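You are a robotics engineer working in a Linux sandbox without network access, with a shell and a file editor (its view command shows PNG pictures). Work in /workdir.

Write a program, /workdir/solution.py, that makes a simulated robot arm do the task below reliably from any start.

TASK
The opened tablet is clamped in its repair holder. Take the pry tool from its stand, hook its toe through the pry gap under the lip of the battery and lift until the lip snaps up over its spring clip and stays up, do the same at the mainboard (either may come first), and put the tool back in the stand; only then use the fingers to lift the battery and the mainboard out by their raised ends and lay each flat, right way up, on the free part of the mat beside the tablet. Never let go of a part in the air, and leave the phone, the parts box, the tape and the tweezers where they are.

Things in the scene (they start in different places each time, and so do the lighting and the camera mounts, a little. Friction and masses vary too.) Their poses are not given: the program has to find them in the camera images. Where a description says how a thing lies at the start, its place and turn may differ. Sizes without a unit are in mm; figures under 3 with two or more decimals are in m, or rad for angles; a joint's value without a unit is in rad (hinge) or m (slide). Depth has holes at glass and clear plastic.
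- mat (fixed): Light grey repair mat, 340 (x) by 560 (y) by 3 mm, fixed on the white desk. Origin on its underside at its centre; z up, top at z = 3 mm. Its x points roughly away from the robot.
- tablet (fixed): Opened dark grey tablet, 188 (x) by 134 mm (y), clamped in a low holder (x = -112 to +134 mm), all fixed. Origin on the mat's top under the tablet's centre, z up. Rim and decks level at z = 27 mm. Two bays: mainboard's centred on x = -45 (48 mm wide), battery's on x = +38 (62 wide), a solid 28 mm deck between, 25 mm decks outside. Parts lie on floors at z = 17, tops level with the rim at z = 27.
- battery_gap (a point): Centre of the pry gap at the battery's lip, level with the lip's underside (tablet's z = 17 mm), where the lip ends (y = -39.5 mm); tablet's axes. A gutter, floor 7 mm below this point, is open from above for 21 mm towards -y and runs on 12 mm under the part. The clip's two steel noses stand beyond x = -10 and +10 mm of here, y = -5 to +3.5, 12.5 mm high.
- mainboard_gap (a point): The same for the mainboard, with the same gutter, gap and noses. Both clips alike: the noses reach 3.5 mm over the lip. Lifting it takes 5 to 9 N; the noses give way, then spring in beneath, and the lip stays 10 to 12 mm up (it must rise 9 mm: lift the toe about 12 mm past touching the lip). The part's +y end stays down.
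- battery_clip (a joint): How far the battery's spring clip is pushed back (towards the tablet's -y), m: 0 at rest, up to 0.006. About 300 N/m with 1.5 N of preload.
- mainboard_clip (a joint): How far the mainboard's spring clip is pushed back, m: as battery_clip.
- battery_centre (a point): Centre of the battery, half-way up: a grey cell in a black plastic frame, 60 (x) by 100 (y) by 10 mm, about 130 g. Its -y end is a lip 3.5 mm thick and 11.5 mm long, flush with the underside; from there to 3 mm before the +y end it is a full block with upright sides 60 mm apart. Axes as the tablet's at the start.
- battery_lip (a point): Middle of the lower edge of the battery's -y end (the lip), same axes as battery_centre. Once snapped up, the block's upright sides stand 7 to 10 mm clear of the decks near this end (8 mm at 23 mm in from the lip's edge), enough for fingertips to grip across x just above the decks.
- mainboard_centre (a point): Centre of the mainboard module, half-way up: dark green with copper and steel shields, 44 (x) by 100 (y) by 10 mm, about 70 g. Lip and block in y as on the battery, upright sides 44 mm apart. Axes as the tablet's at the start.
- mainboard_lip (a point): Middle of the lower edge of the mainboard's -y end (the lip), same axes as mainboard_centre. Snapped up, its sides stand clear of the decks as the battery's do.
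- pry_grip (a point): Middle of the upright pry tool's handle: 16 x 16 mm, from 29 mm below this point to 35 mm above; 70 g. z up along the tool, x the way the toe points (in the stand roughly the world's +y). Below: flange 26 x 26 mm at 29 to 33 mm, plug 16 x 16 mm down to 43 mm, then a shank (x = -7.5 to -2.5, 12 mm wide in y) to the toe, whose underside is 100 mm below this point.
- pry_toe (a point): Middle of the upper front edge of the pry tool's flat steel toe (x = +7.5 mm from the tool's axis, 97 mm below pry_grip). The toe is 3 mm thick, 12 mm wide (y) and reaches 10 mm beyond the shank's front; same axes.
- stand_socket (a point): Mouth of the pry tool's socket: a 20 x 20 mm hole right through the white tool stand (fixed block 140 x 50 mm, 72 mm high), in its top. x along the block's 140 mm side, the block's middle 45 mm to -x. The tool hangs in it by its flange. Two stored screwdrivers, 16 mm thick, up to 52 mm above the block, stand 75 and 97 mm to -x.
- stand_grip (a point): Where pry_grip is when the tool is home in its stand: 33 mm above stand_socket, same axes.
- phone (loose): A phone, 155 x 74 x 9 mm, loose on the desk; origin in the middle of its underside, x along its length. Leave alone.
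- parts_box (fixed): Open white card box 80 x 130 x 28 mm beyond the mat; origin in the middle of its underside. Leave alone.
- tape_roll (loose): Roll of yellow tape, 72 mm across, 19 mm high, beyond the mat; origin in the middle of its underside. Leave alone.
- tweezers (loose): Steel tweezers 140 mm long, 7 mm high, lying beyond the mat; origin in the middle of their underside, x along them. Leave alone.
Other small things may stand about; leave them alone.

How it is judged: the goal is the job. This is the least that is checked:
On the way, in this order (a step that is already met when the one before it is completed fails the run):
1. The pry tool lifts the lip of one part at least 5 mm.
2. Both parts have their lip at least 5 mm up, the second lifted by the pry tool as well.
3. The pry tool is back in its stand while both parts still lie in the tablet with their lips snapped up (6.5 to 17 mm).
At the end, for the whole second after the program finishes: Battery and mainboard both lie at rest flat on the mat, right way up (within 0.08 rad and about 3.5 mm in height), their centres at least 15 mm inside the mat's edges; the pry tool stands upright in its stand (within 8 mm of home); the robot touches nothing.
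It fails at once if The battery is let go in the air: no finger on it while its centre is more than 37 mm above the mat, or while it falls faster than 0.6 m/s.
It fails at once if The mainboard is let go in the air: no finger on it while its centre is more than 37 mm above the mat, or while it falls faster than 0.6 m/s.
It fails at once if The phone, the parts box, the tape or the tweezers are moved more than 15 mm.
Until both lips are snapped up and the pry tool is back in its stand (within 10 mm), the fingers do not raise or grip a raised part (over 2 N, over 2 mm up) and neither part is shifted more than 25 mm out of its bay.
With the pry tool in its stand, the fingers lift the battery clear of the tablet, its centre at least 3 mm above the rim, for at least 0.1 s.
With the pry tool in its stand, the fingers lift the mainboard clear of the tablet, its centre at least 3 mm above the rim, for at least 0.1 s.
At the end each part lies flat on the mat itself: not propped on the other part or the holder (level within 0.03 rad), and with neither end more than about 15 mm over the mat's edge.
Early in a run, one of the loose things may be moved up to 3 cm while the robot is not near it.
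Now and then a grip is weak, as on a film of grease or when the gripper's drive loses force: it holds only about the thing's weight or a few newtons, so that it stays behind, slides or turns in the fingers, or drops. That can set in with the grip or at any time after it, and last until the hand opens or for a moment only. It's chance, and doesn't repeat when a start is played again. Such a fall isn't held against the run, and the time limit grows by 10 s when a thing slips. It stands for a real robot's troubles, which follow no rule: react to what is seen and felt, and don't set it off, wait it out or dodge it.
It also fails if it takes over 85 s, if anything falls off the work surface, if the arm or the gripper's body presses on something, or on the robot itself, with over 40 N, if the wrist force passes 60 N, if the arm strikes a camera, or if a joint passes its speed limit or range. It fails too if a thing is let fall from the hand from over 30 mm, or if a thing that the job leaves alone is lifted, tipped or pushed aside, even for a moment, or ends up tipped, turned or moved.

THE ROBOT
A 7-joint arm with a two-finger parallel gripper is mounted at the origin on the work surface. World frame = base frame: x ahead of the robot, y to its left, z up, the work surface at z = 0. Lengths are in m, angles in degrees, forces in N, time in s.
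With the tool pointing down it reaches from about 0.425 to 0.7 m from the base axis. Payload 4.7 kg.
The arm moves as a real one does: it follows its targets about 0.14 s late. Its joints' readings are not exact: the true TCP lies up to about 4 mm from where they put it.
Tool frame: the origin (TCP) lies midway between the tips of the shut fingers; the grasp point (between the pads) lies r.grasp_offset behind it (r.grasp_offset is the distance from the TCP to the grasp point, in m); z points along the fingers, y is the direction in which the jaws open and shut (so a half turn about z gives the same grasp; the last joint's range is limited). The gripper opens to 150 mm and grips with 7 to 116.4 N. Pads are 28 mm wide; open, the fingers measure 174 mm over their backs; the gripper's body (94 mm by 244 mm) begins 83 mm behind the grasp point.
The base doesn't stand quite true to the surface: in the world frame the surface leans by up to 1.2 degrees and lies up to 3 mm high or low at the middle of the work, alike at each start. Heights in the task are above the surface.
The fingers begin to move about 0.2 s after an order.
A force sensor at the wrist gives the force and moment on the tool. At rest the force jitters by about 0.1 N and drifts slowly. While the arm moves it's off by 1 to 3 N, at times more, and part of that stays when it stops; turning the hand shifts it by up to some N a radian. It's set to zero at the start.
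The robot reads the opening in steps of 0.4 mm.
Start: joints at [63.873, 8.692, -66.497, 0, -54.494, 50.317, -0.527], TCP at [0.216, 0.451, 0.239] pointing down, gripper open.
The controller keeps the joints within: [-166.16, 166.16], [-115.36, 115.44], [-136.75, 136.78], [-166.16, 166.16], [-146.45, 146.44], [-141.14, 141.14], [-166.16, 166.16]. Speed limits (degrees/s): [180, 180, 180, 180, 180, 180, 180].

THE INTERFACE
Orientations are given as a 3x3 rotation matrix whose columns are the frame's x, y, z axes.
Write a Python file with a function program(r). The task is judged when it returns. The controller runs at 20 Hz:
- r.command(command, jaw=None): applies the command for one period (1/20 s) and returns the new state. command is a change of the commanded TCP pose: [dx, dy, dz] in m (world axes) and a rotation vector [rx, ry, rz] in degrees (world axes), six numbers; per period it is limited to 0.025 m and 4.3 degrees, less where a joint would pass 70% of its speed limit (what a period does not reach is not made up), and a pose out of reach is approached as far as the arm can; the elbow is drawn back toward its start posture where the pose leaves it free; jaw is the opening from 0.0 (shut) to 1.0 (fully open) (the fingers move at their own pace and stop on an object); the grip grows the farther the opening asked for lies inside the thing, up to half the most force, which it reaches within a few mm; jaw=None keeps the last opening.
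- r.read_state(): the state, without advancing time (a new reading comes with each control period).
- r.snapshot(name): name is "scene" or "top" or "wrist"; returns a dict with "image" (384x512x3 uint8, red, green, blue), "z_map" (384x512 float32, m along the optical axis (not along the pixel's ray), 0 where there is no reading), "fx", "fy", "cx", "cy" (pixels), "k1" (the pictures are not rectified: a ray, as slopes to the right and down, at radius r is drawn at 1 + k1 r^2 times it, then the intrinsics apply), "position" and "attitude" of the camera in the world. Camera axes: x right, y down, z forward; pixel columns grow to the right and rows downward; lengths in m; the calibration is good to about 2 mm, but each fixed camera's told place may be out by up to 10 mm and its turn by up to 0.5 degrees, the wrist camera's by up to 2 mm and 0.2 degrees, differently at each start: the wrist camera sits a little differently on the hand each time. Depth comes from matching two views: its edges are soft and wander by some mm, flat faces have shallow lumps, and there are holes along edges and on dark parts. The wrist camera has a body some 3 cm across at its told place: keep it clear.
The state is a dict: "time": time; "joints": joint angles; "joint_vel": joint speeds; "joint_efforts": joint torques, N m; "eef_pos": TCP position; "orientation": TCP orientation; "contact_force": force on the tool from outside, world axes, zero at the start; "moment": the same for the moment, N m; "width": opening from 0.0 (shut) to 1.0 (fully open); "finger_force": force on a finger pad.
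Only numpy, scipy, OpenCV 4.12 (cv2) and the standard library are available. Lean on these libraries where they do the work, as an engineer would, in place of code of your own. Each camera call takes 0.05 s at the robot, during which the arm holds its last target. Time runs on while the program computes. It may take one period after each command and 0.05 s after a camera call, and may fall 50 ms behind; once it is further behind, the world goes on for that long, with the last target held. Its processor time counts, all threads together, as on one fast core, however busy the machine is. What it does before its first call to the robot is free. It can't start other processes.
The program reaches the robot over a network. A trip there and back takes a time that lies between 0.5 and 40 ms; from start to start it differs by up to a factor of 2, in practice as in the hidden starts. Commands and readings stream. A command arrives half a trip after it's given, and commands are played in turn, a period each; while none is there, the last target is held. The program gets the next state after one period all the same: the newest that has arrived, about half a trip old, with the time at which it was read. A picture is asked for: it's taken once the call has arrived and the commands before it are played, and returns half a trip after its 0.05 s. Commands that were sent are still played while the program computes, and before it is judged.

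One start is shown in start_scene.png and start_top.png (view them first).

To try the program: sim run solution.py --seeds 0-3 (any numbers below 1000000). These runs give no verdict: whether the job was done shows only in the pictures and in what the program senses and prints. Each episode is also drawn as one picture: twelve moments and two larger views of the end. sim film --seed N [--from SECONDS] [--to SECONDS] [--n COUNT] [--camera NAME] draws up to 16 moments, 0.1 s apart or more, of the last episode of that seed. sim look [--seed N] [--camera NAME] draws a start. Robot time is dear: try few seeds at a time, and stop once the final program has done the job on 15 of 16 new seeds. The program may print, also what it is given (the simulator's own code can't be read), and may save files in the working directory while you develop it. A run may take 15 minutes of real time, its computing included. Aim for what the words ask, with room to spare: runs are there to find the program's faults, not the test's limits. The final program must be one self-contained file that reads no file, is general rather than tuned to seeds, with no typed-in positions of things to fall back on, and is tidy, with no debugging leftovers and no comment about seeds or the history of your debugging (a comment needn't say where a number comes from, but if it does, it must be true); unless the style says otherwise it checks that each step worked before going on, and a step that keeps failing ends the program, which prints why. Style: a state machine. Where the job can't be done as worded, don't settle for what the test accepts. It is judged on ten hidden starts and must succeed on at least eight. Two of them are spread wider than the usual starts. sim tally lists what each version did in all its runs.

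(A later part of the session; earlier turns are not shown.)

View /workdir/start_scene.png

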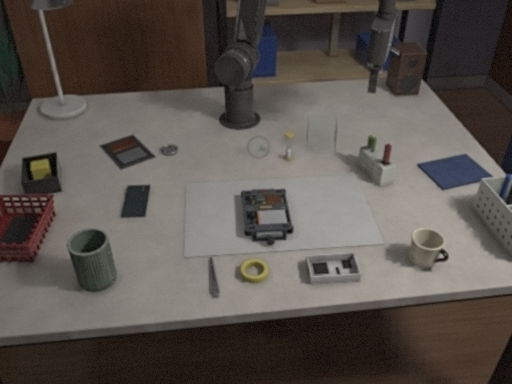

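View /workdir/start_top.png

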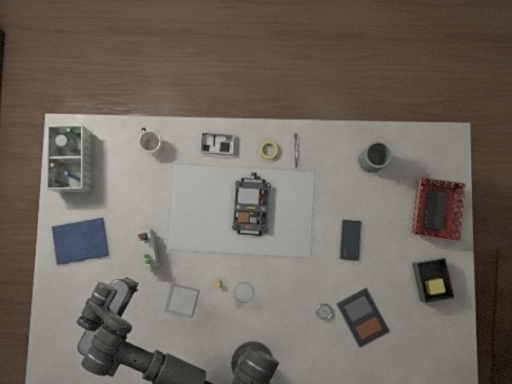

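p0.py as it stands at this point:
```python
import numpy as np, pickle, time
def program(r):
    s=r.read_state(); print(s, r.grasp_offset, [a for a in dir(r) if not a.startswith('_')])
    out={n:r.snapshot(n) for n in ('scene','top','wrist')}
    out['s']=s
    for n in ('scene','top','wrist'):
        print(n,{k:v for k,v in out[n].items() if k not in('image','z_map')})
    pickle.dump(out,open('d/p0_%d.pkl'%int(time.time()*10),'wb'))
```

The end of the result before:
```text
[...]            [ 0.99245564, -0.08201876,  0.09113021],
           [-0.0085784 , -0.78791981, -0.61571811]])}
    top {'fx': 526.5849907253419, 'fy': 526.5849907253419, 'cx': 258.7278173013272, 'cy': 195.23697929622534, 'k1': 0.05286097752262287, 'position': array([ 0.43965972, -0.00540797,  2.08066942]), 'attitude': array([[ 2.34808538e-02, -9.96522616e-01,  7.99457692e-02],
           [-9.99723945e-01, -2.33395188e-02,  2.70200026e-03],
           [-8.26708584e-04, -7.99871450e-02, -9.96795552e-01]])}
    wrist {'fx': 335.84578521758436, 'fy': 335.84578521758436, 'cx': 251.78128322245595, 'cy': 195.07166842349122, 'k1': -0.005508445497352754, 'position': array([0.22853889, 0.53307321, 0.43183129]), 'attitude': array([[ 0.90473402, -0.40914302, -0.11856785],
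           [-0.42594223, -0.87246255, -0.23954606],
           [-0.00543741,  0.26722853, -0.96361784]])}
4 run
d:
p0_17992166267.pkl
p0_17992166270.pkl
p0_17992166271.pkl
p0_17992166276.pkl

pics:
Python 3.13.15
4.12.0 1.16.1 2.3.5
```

```bash
cd /workdir; cat > lib.py <<'E'
import numpy as np, cv2, pickle, glob
def cloud(s):
    h,w=s['z_map'].shape
    u,v=np.meshgrid(np.arange(w),np.arange(h))
    xd=(u-s['cx'])/s['fx']; yd=(v-s['cy'])/s['fy']
    x,y=xd.copy(),yd.copy()
    for _ in range(5):
        f=1+s['k1']*(x*x+y*y); x=xd/f; y=yd/f
    z=s['z_map']
    P=np.stack([x*z,y*z,z],-1)@s['attitude'].T+s['position']
    P[z<=0]=np.nan
    return P
def project(s,P):
    c=(P-s['position'])@s['attitude']
    x=c[...,0]/c[...,2]; y=c[...,1]/c[...,2]
    f=1+s['k1']*(x*x+y*y)
    return np.stack([x*f*s['fx']+s['cx'],y*f*s['fy']+s['cy']],-1)
def hcol(z,lo,hi):
    im=cv2.applyColorMap(np.clip(np.nan_to_num((z-lo)/(hi-lo))*255,0,255).astype(np.uint8),cv2.COLORMAP_TURBO)
    im[np.isnan(z)]=0
    return im
def bgr(s): return s['image'][...,::-1].copy()
def up(i,k,m=cv2.INTER_CUBIC): return cv2.resize(i,None,fx=k,fy=k,interpolation=m)
E
python3 - <<'E'
from lib import *
rows=[]
for f in sorted(glob.glob('d/p0*')):
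    o=pickle.load(open(f,'rb'))
    a=o['top'];w=o['wrist']
    rows.append(np.hstack([up(bgr(a)[130:322,110:366],2),up(hcol(cloud(a)[...,2],-.02,.15)[130:322,110:366],2),bgr(w),hcol(cloud(w)[...,2],-.02,.15)]))
cv2.imwrite('a.png',np.vstack(rows))
E
```

View /workdir/a.png

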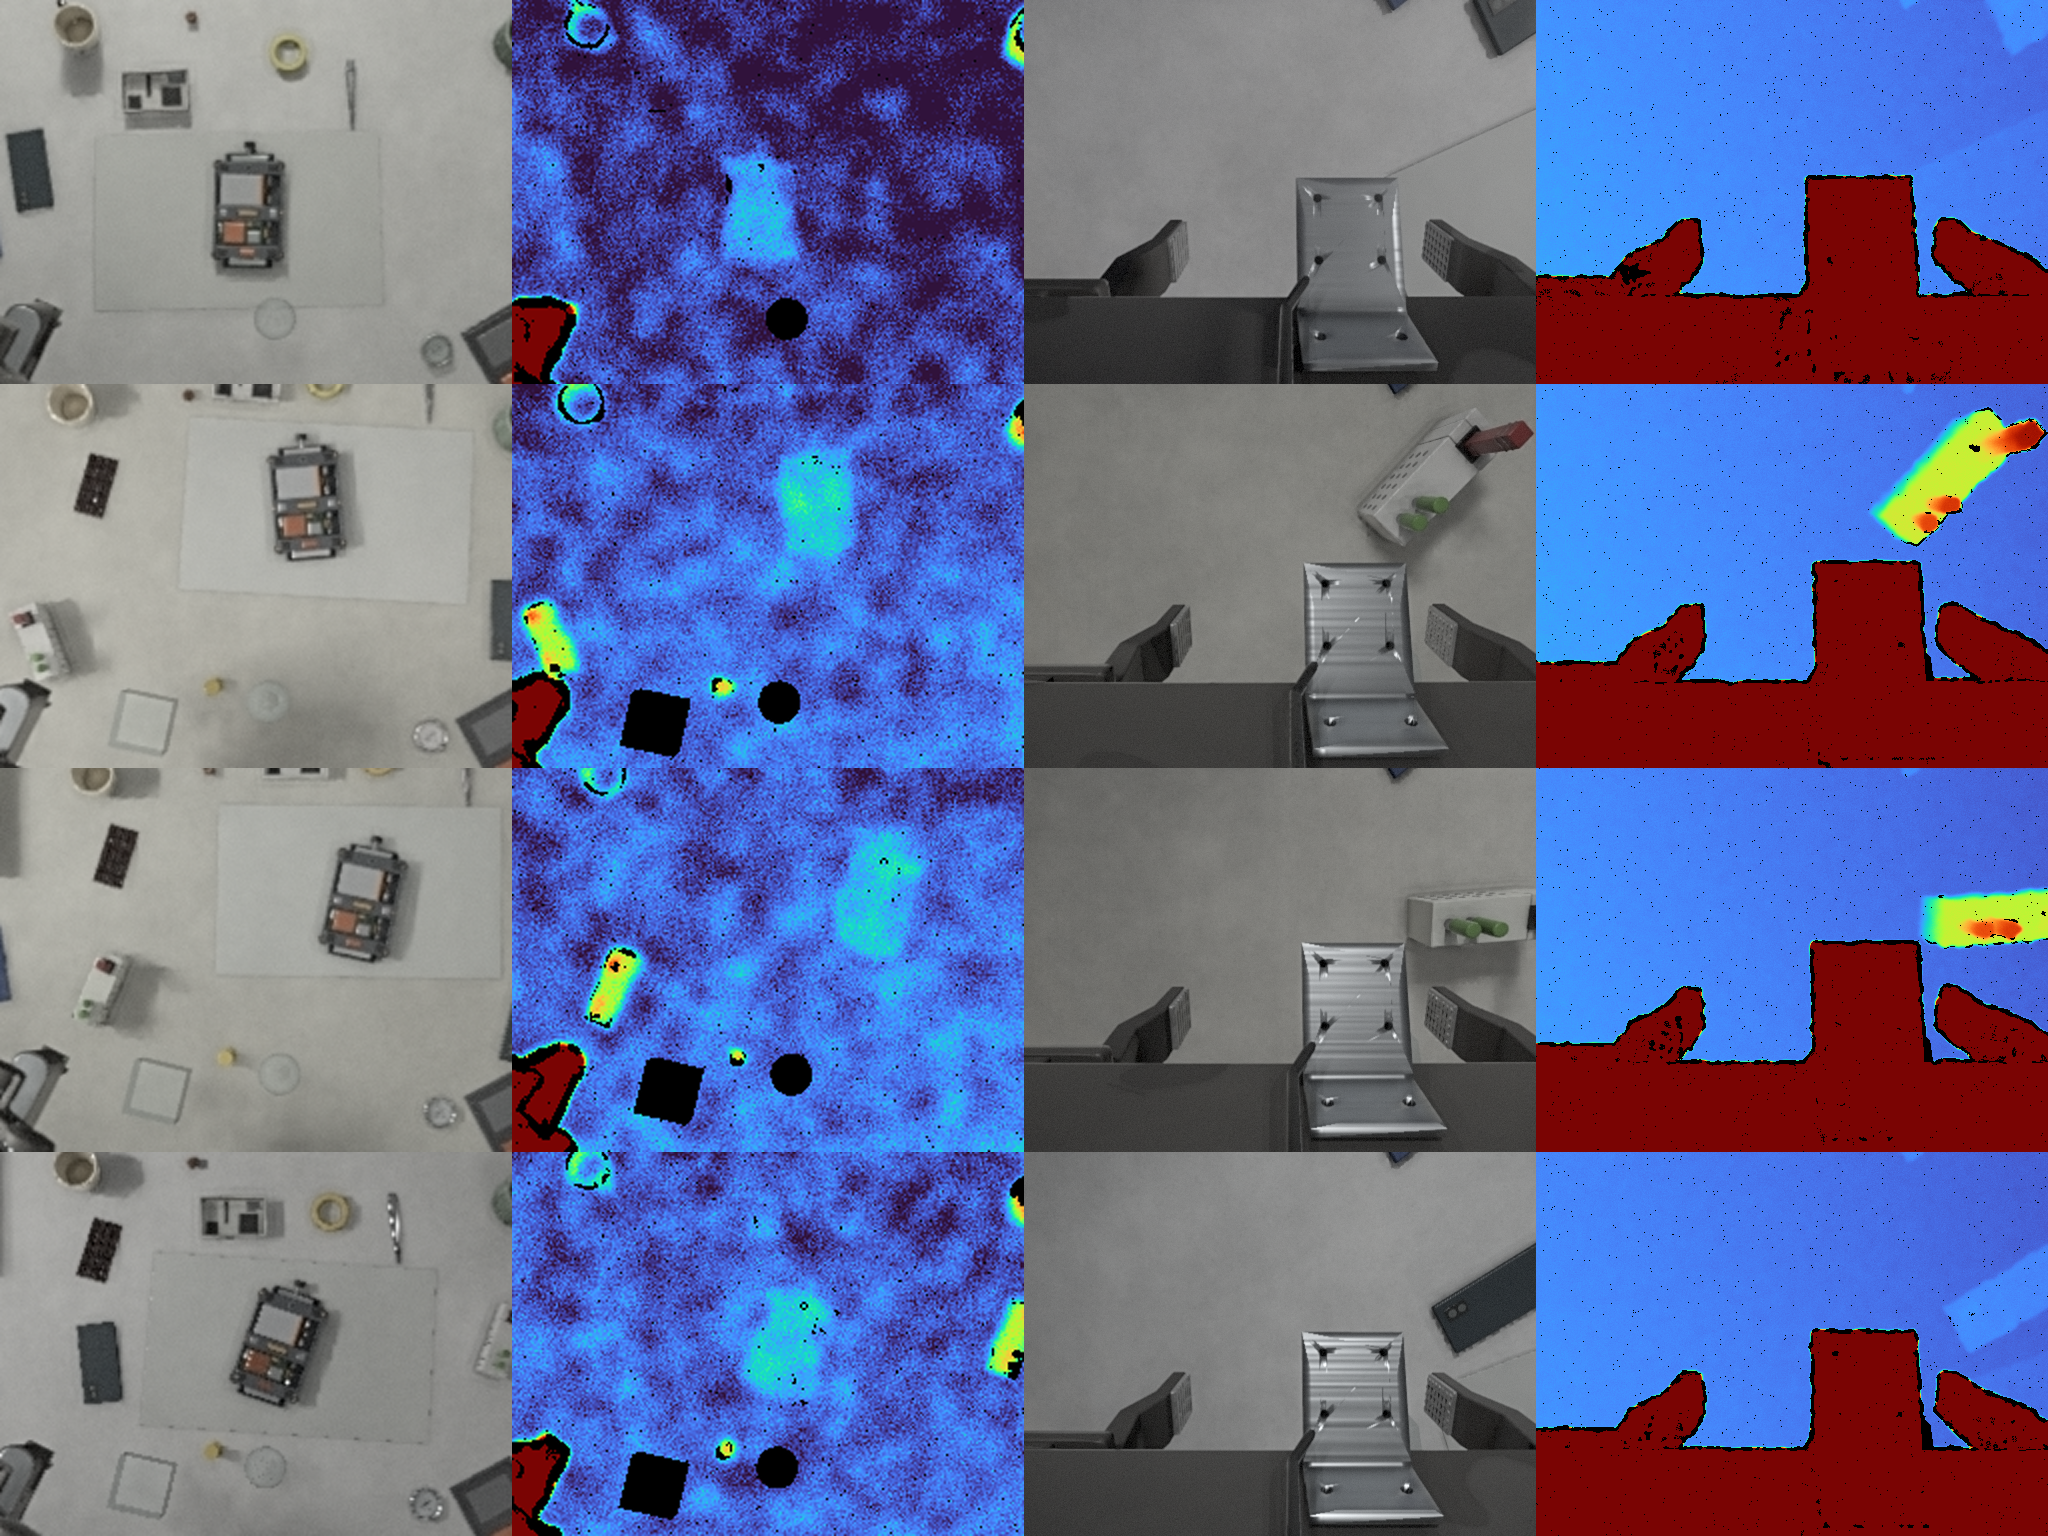

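```bash
cd /workdir; sim run p0.py --seeds 4-15 | grep -c ran; python3 - <<'E'
from lib import *
ims=[]
for f in sorted(glob.glob('d/p0*')):
    o=pickle.load(open(f,'rb'))
    ims.append(bgr(o['top'])[90:])
cv2.imwrite('a.png',np.vstack([np.hstack(ims[i:i+4]) for i in range(0,16,4)]))
s=o['s'];w=o['wrist']
print(s['orientation'].T@(w['position']-s['eef_pos']), s['orientation'].T@w['attitude'])
E
```

View /workdir/a.png

```text
12
Traceback (most recent call last):
  File "<stdin>", line 6, in <module>
ValueError: all the input array dimensions except for the concatenation axis must match exactly, but along dimension 1, the array at index 0 has size 2048 and the array at index 3 has size 512
```

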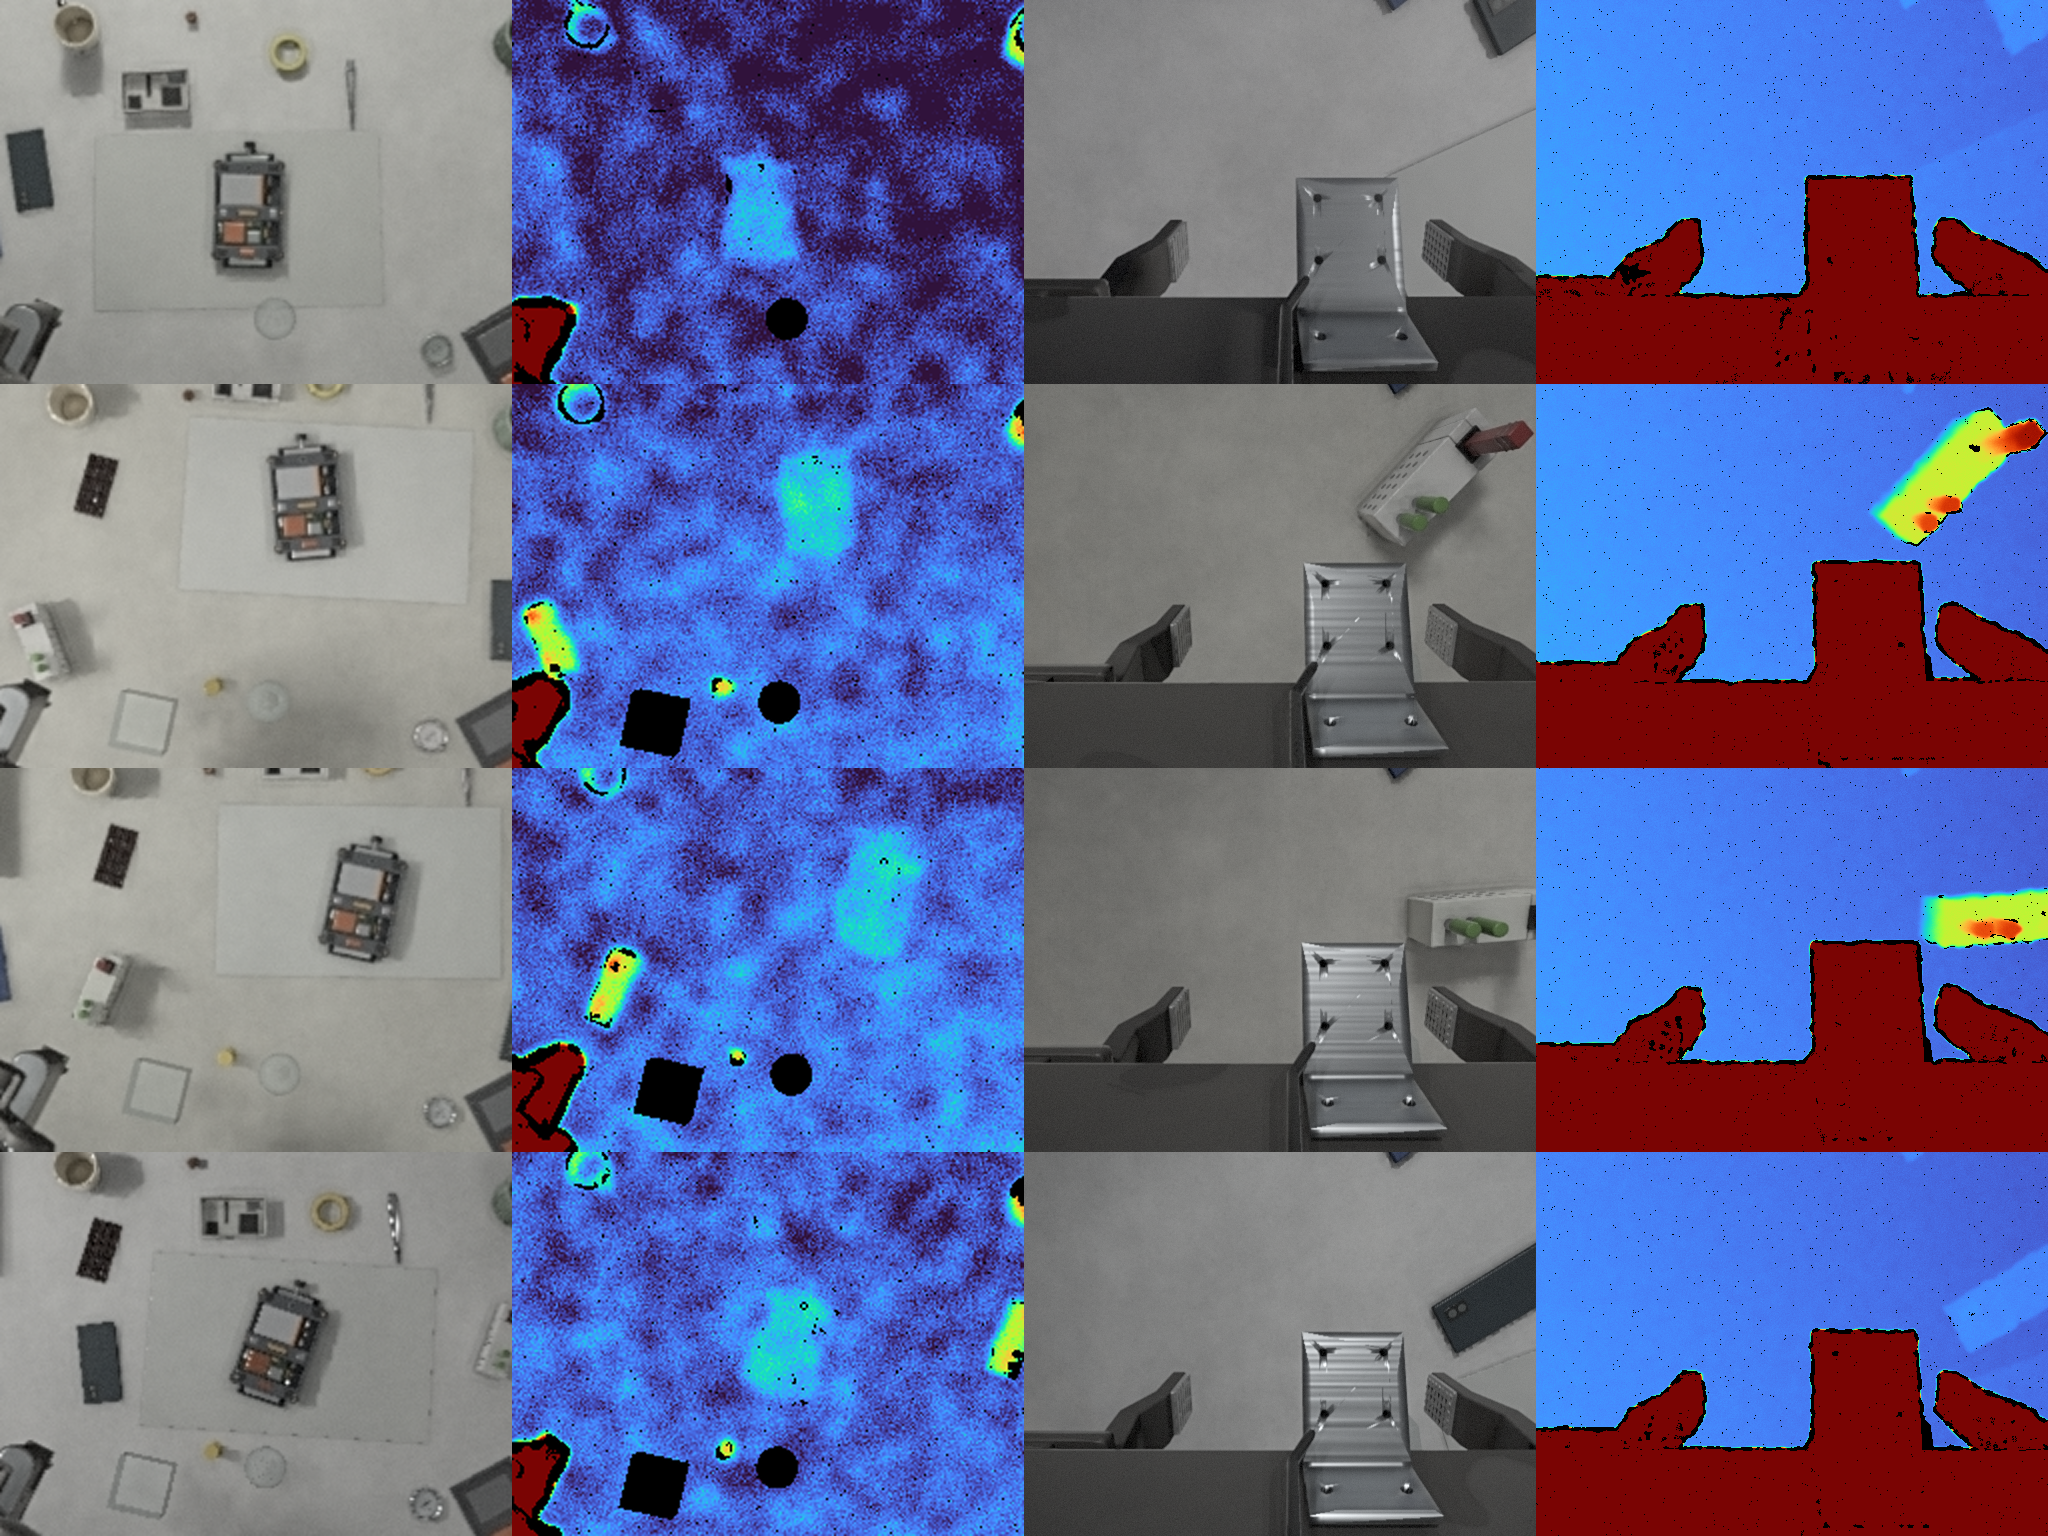

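```bash
cd /workdir; python3 - <<'E'
from lib import *
ims=[]
for f in sorted(glob.glob('d/p0*')):
    o=pickle.load(open(f,'rb'))
    ims.append(bgr(o['top'])[90:])
while len(ims)<16: ims.append(ims[0]*0)
cv2.imwrite('a.png',np.vstack([np.hstack(ims[i:i+4]) for i in range(0,16,4)]))
s=o['s'];w=o['wrist']
print(s['orientation'].T@(w['position']-s['eef_pos']), s['orientation'].T@w['attitude'])
E
```

View /workdir/a.png

```text
[-0.08046542  0.01971893 -0.20271271] [[ 6.31315621e-04  9.68295376e-01  2.49807258e-01]
 [-9.99999385e-01  3.83615113e-04  1.04025197e-03]
 [ 9.11441334e-04 -2.49807761e-01  9.68295023e-01]]
```

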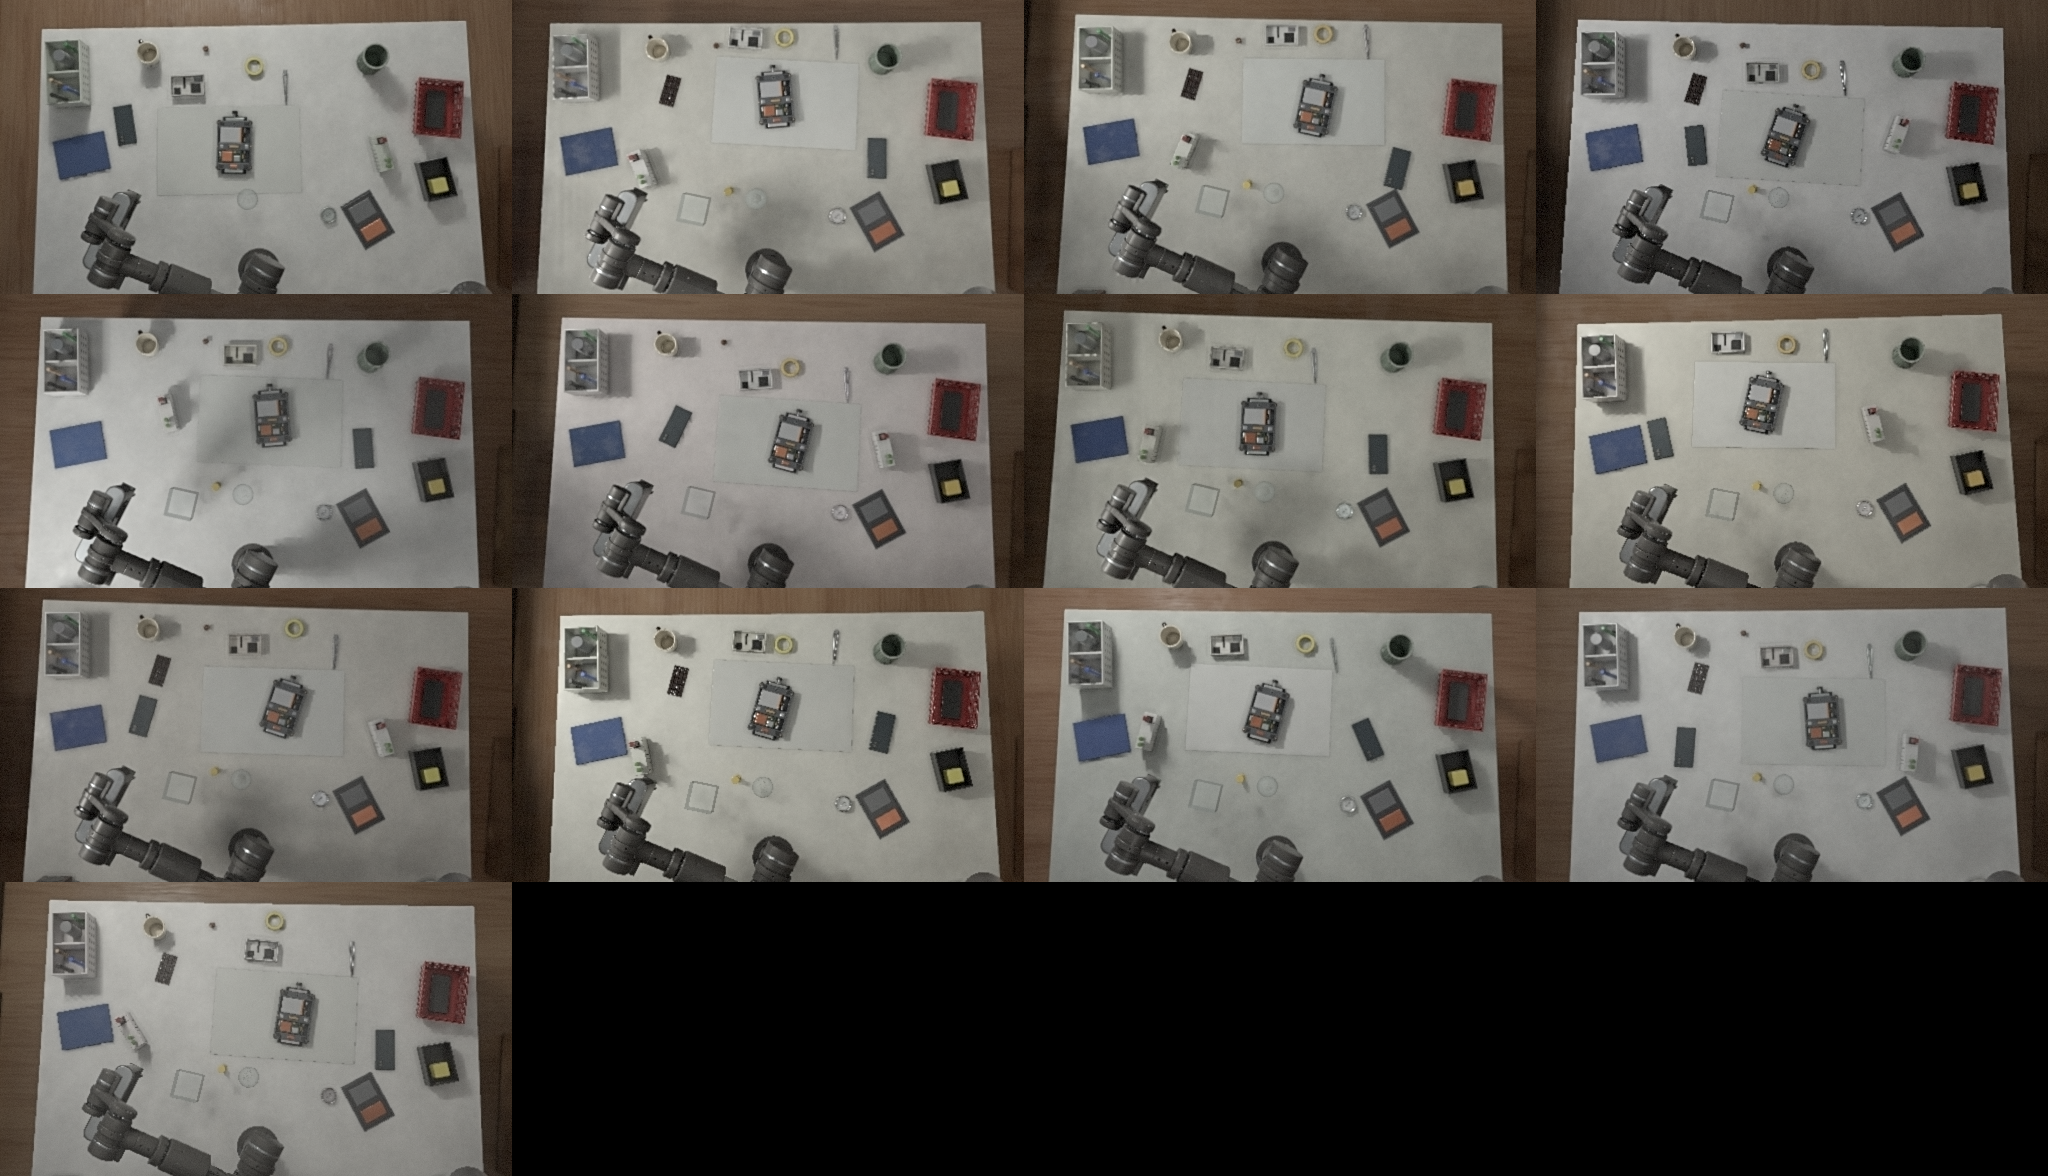

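```bash
cd /workdir; cat >> lib.py <<'E'
def ortho(s,c,yaw,z,hx,hy,res):
    xs=np.arange(-hx,hx,res)[::-1]; ys=np.arange(-hy,hy,res)[::-1]
    X,Y=np.meshgrid(xs,ys,indexing='ij')
    co,si=np.cos(yaw),np.sin(yaw)
    P=np.stack([c[0]+co*X-si*Y,c[1]+si*X+co*Y,X*0+z],-1)
    uv=project(s,P).astype(np.float32)
    return cv2.remap(bgr(s),uv[...,0],uv[...,1],cv2.INTER_CUBIC), cv2.remap(cloud(s)[...,2].astype(np.float32),uv[...,0],uv[...,1],cv2.INTER_NEAREST)
E
python3 - <<'E'
from lib import *
rows=[]
for f in sorted(glob.glob('d/p0*'))[::3][:4]:
    o=pickle.load(open(f,'rb'))
    a,h=ortho(o['top'],(.55,0),0,.07,.35,.7,.002)
    _,h2=ortho(o['scene'],(.55,0),0,.07,.35,.7,.002)
    rows.append(np.hstack([a,hcol(h,-.02,.15),hcol(h2,-.02,.15)]))
cv2.imwrite('a.png',np.vstack(rows))
E
```

View /workdir/a.png

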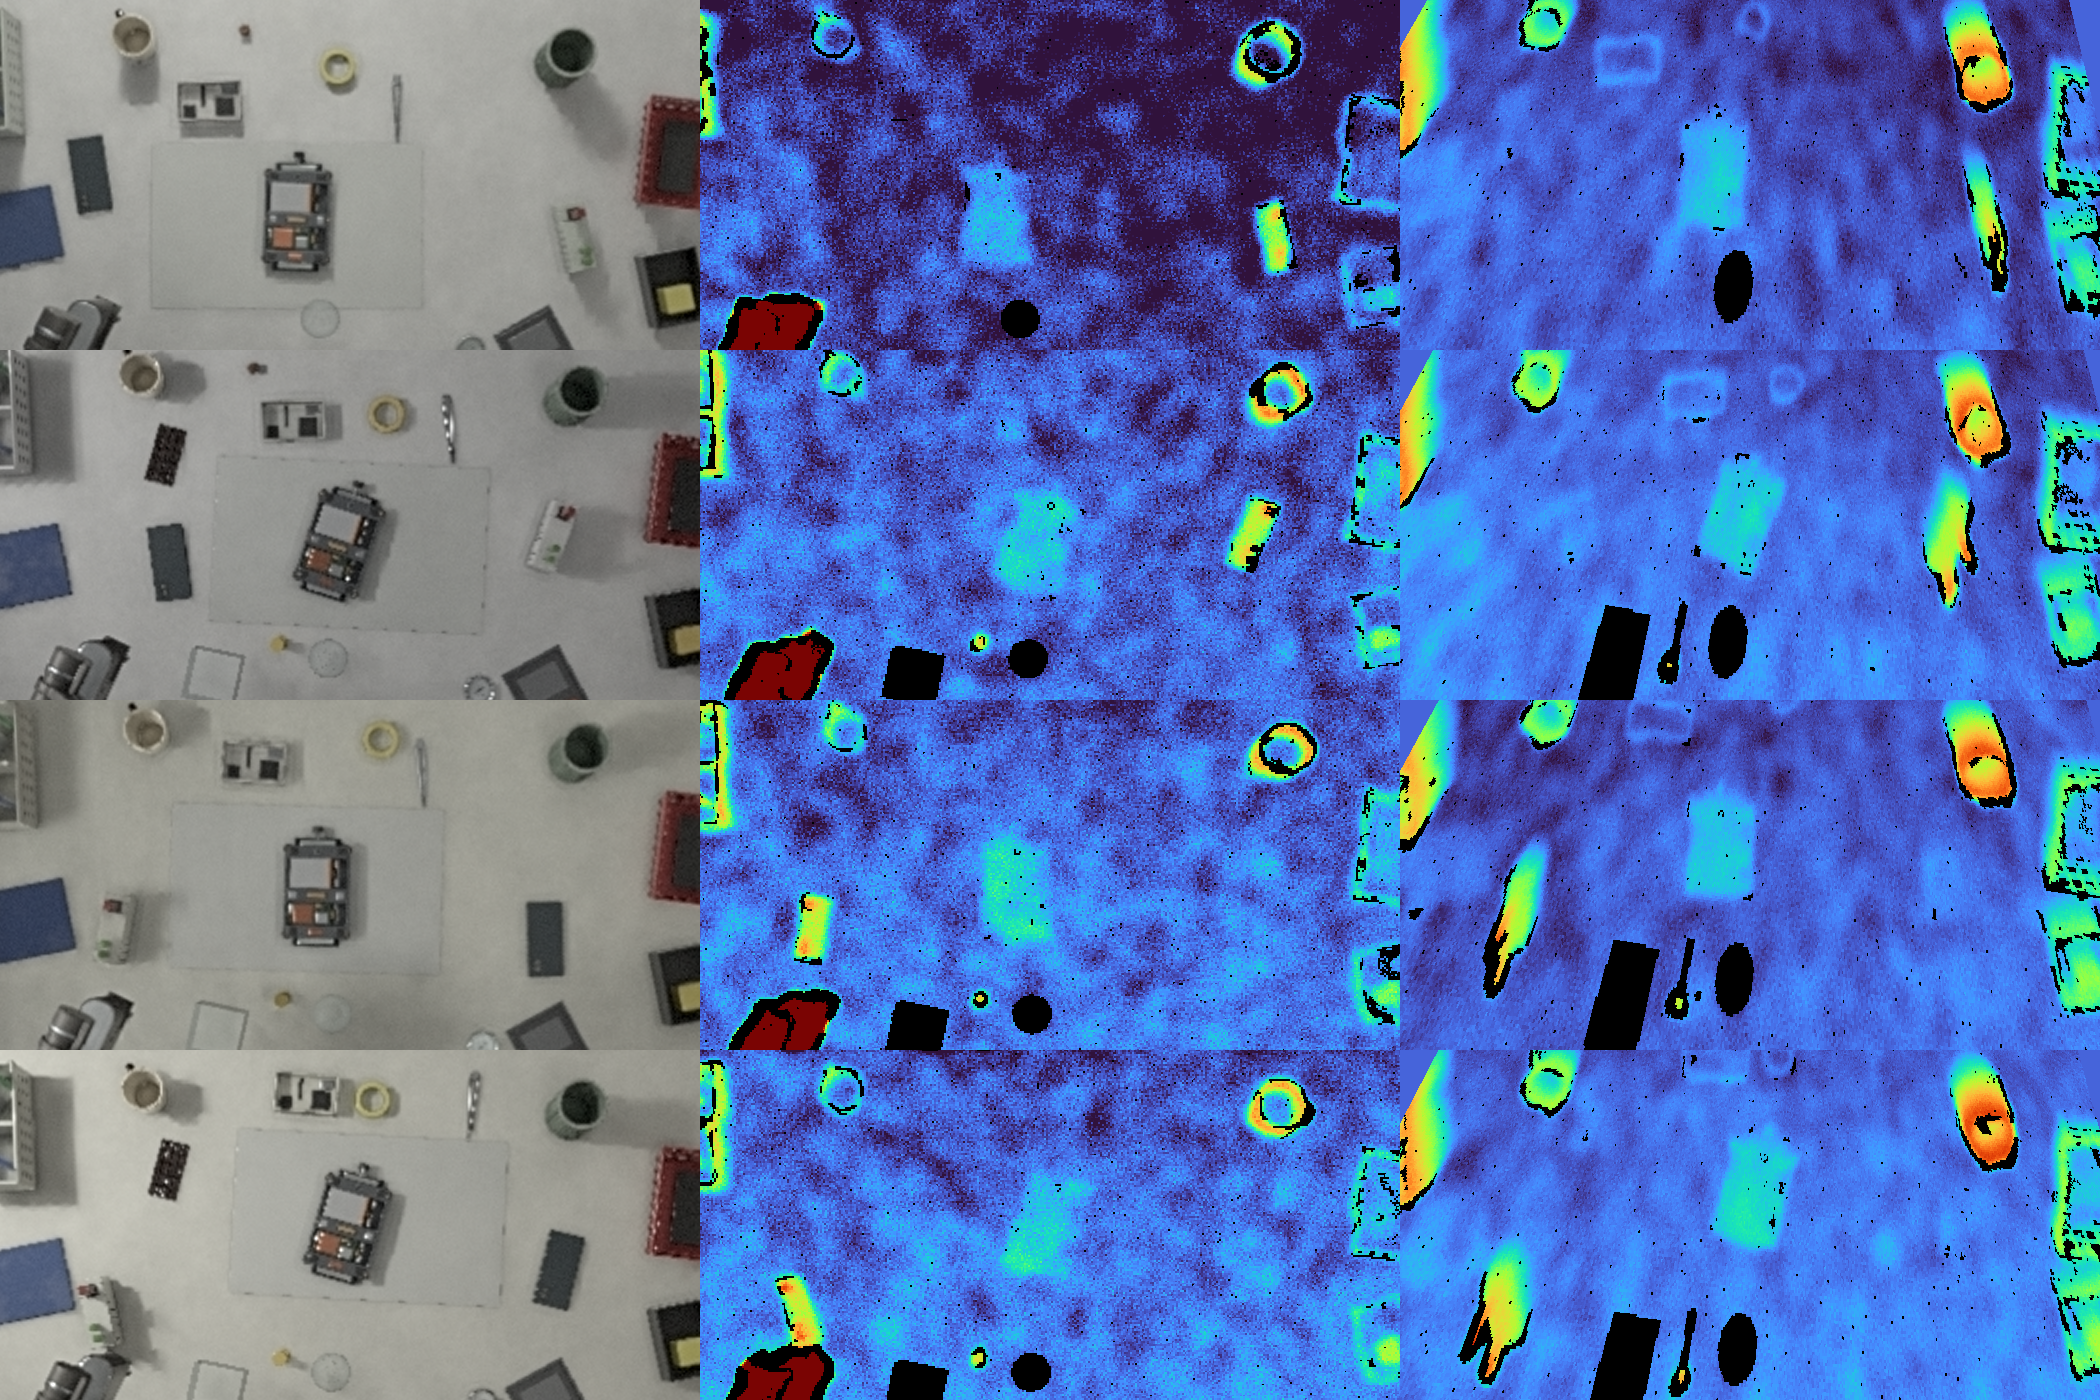

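```bash
cd /workdir; cat > coarse.py <<'E'
def topview(s,z,res=.003):
    xs=np.arange(.15,.95,res); ys=np.arange(-.7,.7,res)
    X,Y=np.meshgrid(xs,ys,indexing='ij')
    uv=project(s,np.stack([X,Y,X*0+z],-1)).astype(np.float32)
    return X,Y,cv2.remap(s['image'],uv[...,0],uv[...,1],cv2.INTER_LINEAR).astype(np.float32), cv2.remap(cloud(s)[...,2].astype(np.float32),uv[...,0],uv[...,1],cv2.INTER_NEAREST)
def blobs(m,X,Y):
    n,l,st,_=cv2.connectedComponentsWithStats(m.astype(np.uint8))
    for i in range(1,n):
        if st[i,4]<200: continue
        k=l==i; p=np.c_[X[k],Y[k]]
        c=p.mean(0); w,v=np.linalg.eigh(np.cov((p-c).T))
        a=v[:,1]*np.sign(v[0,1])
        yield k,c,np.arctan2(a[1],a[0]),np.sqrt(12*w[::-1])
def coarse(s):
    X,Y,im,h=topview(s,.027); g=im.mean(2); desk=np.median(g)
    m=cv2.morphologyEx(ndimage.binary_fill_holes(cv2.morphologyEx((g<.65*desk).astype(np.uint8),cv2.MORPH_CLOSE,np.ones((3,3)))).astype(np.uint8),cv2.MORPH_OPEN,np.ones((5,5)))
    T=[(np.abs(sz-[.225,.145]).sum(),c,a,sz,np.nanmedian(h[k])) for k,c,a,sz in blobs(m,X,Y)]
    X,Y,im,h=topview(s,.072)
    m=cv2.morphologyEx(cv2.morphologyEx(((h>.045)&(h<.14)).astype(np.uint8),cv2.MORPH_CLOSE,np.ones((3,3))),cv2.MORPH_OPEN,np.ones((5,5)))
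    S=[(np.abs(sz-[.14,.055]).sum(),c,a,sz,np.nanmedian(h[k]),np.median(im[k])/desk) for k,c,a,sz in blobs(m,X,Y)]
    return sorted(T,key=lambda t:t[0]),sorted(S,key=lambda t:t[0])
E
(cat lib.py; echo "from scipy import ndimage"; cat coarse.py; cat <<'E'
np.set_printoptions(precision=3,suppress=True,legacy='1.25')
for f in sorted(glob.glob('d/p0*')):
    T,S=coarse(pickle.load(open(f,'rb'))['top'])
    for t in T[:2]+S[:2]: print(np.hstack(t))
    print()
E
) > t.py; python3 t.py
```

```text
[ 0.024  0.455  0.106 -0.036  0.212  0.134  0.013]
[ 0.041  0.592 -0.649 -0.065  0.222  0.107 -0.001]
[ 0.032  0.424 -0.45   0.149  0.121  0.042  0.063  0.847]
[0.09  0.698 0.686 0.082 0.079 0.026 0.061 0.892]

[ 0.034  0.648 -0.037  0.061  0.205  0.131  0.025]
[ 0.071  0.604 -0.663 -0.063  0.22   0.079  0.012]
[0.014 0.398 0.47  0.528 0.127 0.056 0.068 0.994]
[ 0.07   0.816 -0.489  0.434  0.081  0.044  0.071  0.447]

[ 0.029  0.596 -0.129 -0.202  0.207  0.134  0.023]
[ 0.082  0.603 -0.67  -0.061  0.224  0.064  0.025]
[ 0.009  0.427  0.372 -0.366  0.132  0.054  0.069  1.02 ]
[0.091 0.754 0.655 0.094 0.222 0.046 0.07  0.788]

[ 0.01   0.512  0.015 -0.333  0.219  0.141  0.022]
[ 0.06   0.616 -0.658 -0.062  0.221  0.089  0.019]
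[ 0.016  0.535 -0.403 -0.462  0.128  0.05   0.068  0.971]
[ 0.07   0.832 -0.485  0.658  0.081  0.045  0.081  0.312]

[ 0.016  0.561 -0.079  0.077  0.22   0.133  0.022]
[ 0.071  0.606 -0.665 -0.051  0.224  0.075  0.012]
[0.018 0.565 0.316 0.201 0.137 0.04  0.064 1.062]
[0.043 0.719 0.654 0.093 0.151 0.022 0.068 0.861]

[ 0.028  0.45  -0.079 -0.269  0.204  0.138  0.025]
[ 0.065  0.59  -0.661 -0.049  0.223  0.082  0.016]
[ 0.006  0.435 -0.427  0.227  0.134  0.055  0.064  0.933]
[ 0.067  0.808 -0.483  0.798  0.095  0.033  0.078  0.44 ]

[ 0.018  0.518  0.064 -0.023  0.22   0.132  0.028]
[ 0.074  0.601 -0.664 -0.063  0.22   0.076  0.021]
[ 0.019  0.444  0.473 -0.14   0.122  0.054  0.071  0.86 ]
[ 0.071  0.818 -0.492  0.86   0.089  0.035  0.087  0.358]

[ 0.023  0.618  0.116 -0.264  0.208  0.139  0.023]
[ 0.043  0.215  0.568 -1.006  0.201  0.127  0.617]
[ 0.027  0.539 -0.307  0.222  0.121  0.047  0.071  0.952]
[ 0.067  0.771 -0.428  0.843  0.092  0.036  0.075  0.568]

[ 0.02   0.546 -0.115 -0.294  0.218  0.132  0.03 ]
[ 0.058  0.595 -0.657 -0.081  0.222  0.09   0.019]
[ 0.005  0.438 -0.486  0.329  0.136  0.056  0.072  0.968]
[ 0.1    0.853  0.433 -0.521  0.058  0.037  0.057  0.748]

[ 0.011  0.546 -0.003 -0.291  0.215  0.143  0.023]
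[ 0.064  0.593 -0.661 -0.048  0.227  0.083  0.019]
[0.003 0.373 0.497 0.3   0.139 0.053 0.076 0.862]
[ 0.056  0.784 -0.451 -0.814  0.126  0.097  0.079  0.53 ]

[ 0.03   0.544  0.055 -0.26   0.205  0.135  0.023]
[ 0.049  0.603 -0.651  0.057  0.233  0.104  0.012]
[ 0.018  0.482  0.5   -0.24   0.128  0.049  0.073  0.959]
[ 0.051  0.781 -0.412  0.052  0.104  0.04   0.072  0.572]

[ 0.027  0.517 -0.109  0.051  0.205  0.138  0.038]
[ 0.045  0.215  0.57  -0.978  0.205  0.119  0.624]
[ 0.005  0.395 -0.437  0.032  0.142  0.052  0.082  0.919]
[ 0.06   0.829 -0.473  0.717  0.09   0.046  0.088  0.348]

[ 0.018  0.496 -0.129 -0.148  0.216  0.135  0.034]
[ 0.063  0.593 -0.657 -0.025  0.234  0.09   0.02 ]
[0.021 0.427 0.495 0.538 0.121 0.057 0.079 0.92 ]
[ 0.089  0.301 -0.673 -1.119  0.064  0.042  0.059  0.823]
```

```bash
cd /workdir; cat > mv.py <<'E'
from scipy.spatial.transform import Rotation as Rot
def hand(psi):
    c,s=np.cos(psi),np.sin(psi)
    return np.array([[-c,-s,0],[-s,c,0],[0,0,-1.]])
class A:
    def __init__(s,r):
        s.r=r; s.s=r.read_state(); s.log=[]
        s.p=s.s['eef_pos'].copy(); s.R=s.s['orientation'].copy()
    def step(s,p,R,jaw=None):
        d=np.r_[p-s.p,Rot.from_matrix(R@s.R.T).as_rotvec(degrees=True)]
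        s.s=s.r.command(d,jaw); s.p=p.copy(); s.R=R.copy()
        s.log.append((s.p,s.R,s.s))
    def go(s,p,R,v=.3,w=60,jaw=None,hold=10):
        p=np.array(p,float);p0,R0=s.p,s.R; rv=Rot.from_matrix(R@R0.T).as_rotvec()
        n=int(max(np.linalg.norm(p-p0)/v,np.degrees(np.linalg.norm(rv))/w)*1.57*20)+6
        for i in range(1,n+1):
            u=.5-.5*np.cos(np.pi*i/n)
            s.step(p0+u*(p-p0),Rot.from_rotvec(u*rv).as_matrix()@R0,jaw)
        for i in range(hold): s.step(p,R)
E
(cat lib.py; echo "from scipy import ndimage; import time,os"; cat coarse.py mv.py; cat <<'E'
def program(r):
    a=A(r); out={}
    for i in range(10): a.step(a.p,a.R)
    T,S=coarse(r.snapshot('top')); T=T[0];S=S[0]; out['T']=T;out['S']=S
    def view(name,c,psi,z,jaw=None):
        R=hand(psi); p=np.r_[c,z]-R@np.array([-.08,.02,0])
        a.go(p,R,jaw=jaw,hold=14); out[name]=r.snapshot('wrist'); out[name]['s']=a.s
        print(name,a.s['time'],(a.s['eef_pos']-p).round(4),Rot.from_matrix(a.s['orientation']@R.T).as_rotvec(degrees=True).round(2),a.s['joints'].round(0),a.s['contact_force'].round(1))
    view('t1',T[1],T[2]+np.pi/2,.16)
    view('t2',T[1],T[2]+np.pi/2,.07)
    view('t3',T[1]+[.03,-.03],T[2],.07)
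    view('t4',T[1],T[2]-np.pi/2,.07,jaw=.5)
    view('t5',T[1],T[2],.2,jaw=.25)
    view('s1',S[1]+[.03,0],S[2],.2)
    view('s2',S[1]+[.05,0],S[2],.155,jaw=0)
    out['log']=a.log
    pickle.dump(out,open('d/p1_%d.pkl'%(T[1][0]*1000),'wb'))
E
) > p1.py; sim run p1.py --seeds 0-1; ls d pics
```

```text
seed 0: ran (23.72 s)
  peaks (forces smoothed over 0.04 s; joint_speed as a share of its limit): {'wrist_N': 5.29, 'joint_speed': 0.34}
  printed:
    t1 5.3583 [0.0064 0.0014 0.0094] [ 1.15 -0.23 -0.47] [ -11.   41.  -36.    1.  -40.   63. -103.] [-1.2  0.8  2.9]
    t2 6.8833 [0.0073 0.0024 0.0094] [ 1.16 -0.33 -0.41] [ -11.   41.  -47.    1.  -39.   53. -104.] [-1.1  1.   2.9]
    t3 10.3 [0.0061 0.0024 0.0089] [-0.18 -1.13 -0.47] [ -9.  27. -66.  -0. -44.  42. -12.] [ 0.8 -0.5  3. ]
    t4 13.725 [0.0062 0.0022 0.009 ] [-1.18  0.19 -0.42] [  4.  32. -60.  -1. -43.  45.  91.] [-0.7 -1.7  2.8]
    t5 17.1417 [0.0063 0.0022 0.009 ] [-0.2  -1.16 -0.36] [ -6.  20. -58.  -0. -49.  52.  -9.] [0.9 0.2 2.8]
    s1 21.0167 [0.0063 0.0023 0.0091] [ 0.08 -1.17 -0.42] [ 50.  17. -61.  -1. -50.  51.  34.] [0.6 0.2 2.9]
    s2 22.3333 [0.0065 0.0022 0.0092] [ 0.07 -1.21 -0.42] [ 49.  19. -64.  -1. -49.  47.  33.] [0.6 0.5 3.1]
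seed 1: ran (22.81 s)
  peaks (forces smoothed over 0.04 s; joint_speed as a share of its limit): {'wrist_N': 5.09, 'joint_speed': 0.34}
  printed:
    t1 4.1667 [0.0062 0.002  0.009 ] [ 1.14 -0.29 -0.44] [  2.   5. -80.   1. -54.  41. -86.] [-0.3  1.3  2.4]
    t2 5.6917 [0.0065 0.0024 0.0092] [ 1.14 -0.33 -0.41] [  2.   7. -89.   1. -50.  33. -86.] [-0.1  1.   3. ]
    t3 9.125 [0.0065 0.0024 0.009 ] [-0.28 -1.18 -0.48] [   8.   -4. -100.   -0.  -52.   30.   11.] [-1.4  0.9  2.8]
    t4 12.5583 [0.0062 0.0022 0.009 ] [-1.15  0.31 -0.41] [ 23.   9. -88.  -1. -49.  35. 116.] [-1.3  1.9  3. ]
    t5 15.9917 [0.0063 0.0023 0.009 ] [-0.3  -1.13 -0.35] [ 13. -10. -88.  -1. -60.  42.  16.] [-1.1  0.5  2.5]
    s1 20.075 [0.0056 0.0018 0.0091] [-0.   -1.18 -0.5 ] [-52.  27. -49.   1. -46.  57. -64.] [-1.2  0.5  2.7]
    s2 21.4083 [0.0067 0.0023 0.0092] [-0.01 -1.23 -0.41] [-51.  29. -52.   1. -45.  53. -63.] [-0.7  0.6  2.7]
seed 0 drawn, picture: /workdir/pics/film_18_0.png
seed 1 drawn, picture: /workdir/pics/film_18_1.png
2 run
d:
p0_17992166267.pkl
p0_17992166270.pkl
p0_17992166271.pkl
p0_17992166276.pkl
p0_17992166598.pkl
p0_17992166600.pkl
p0_17992166637.pkl
p0_17992166647.pkl
p0_17992166650.pkl
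p0_17992166651.pkl
p0_17992166681.pkl
p0_17992166697.pkl
p0_17992166706.pkl
p1_454.pkl
p1_647.pkl

pics:
film_18_0.png
film_18_1.png
```

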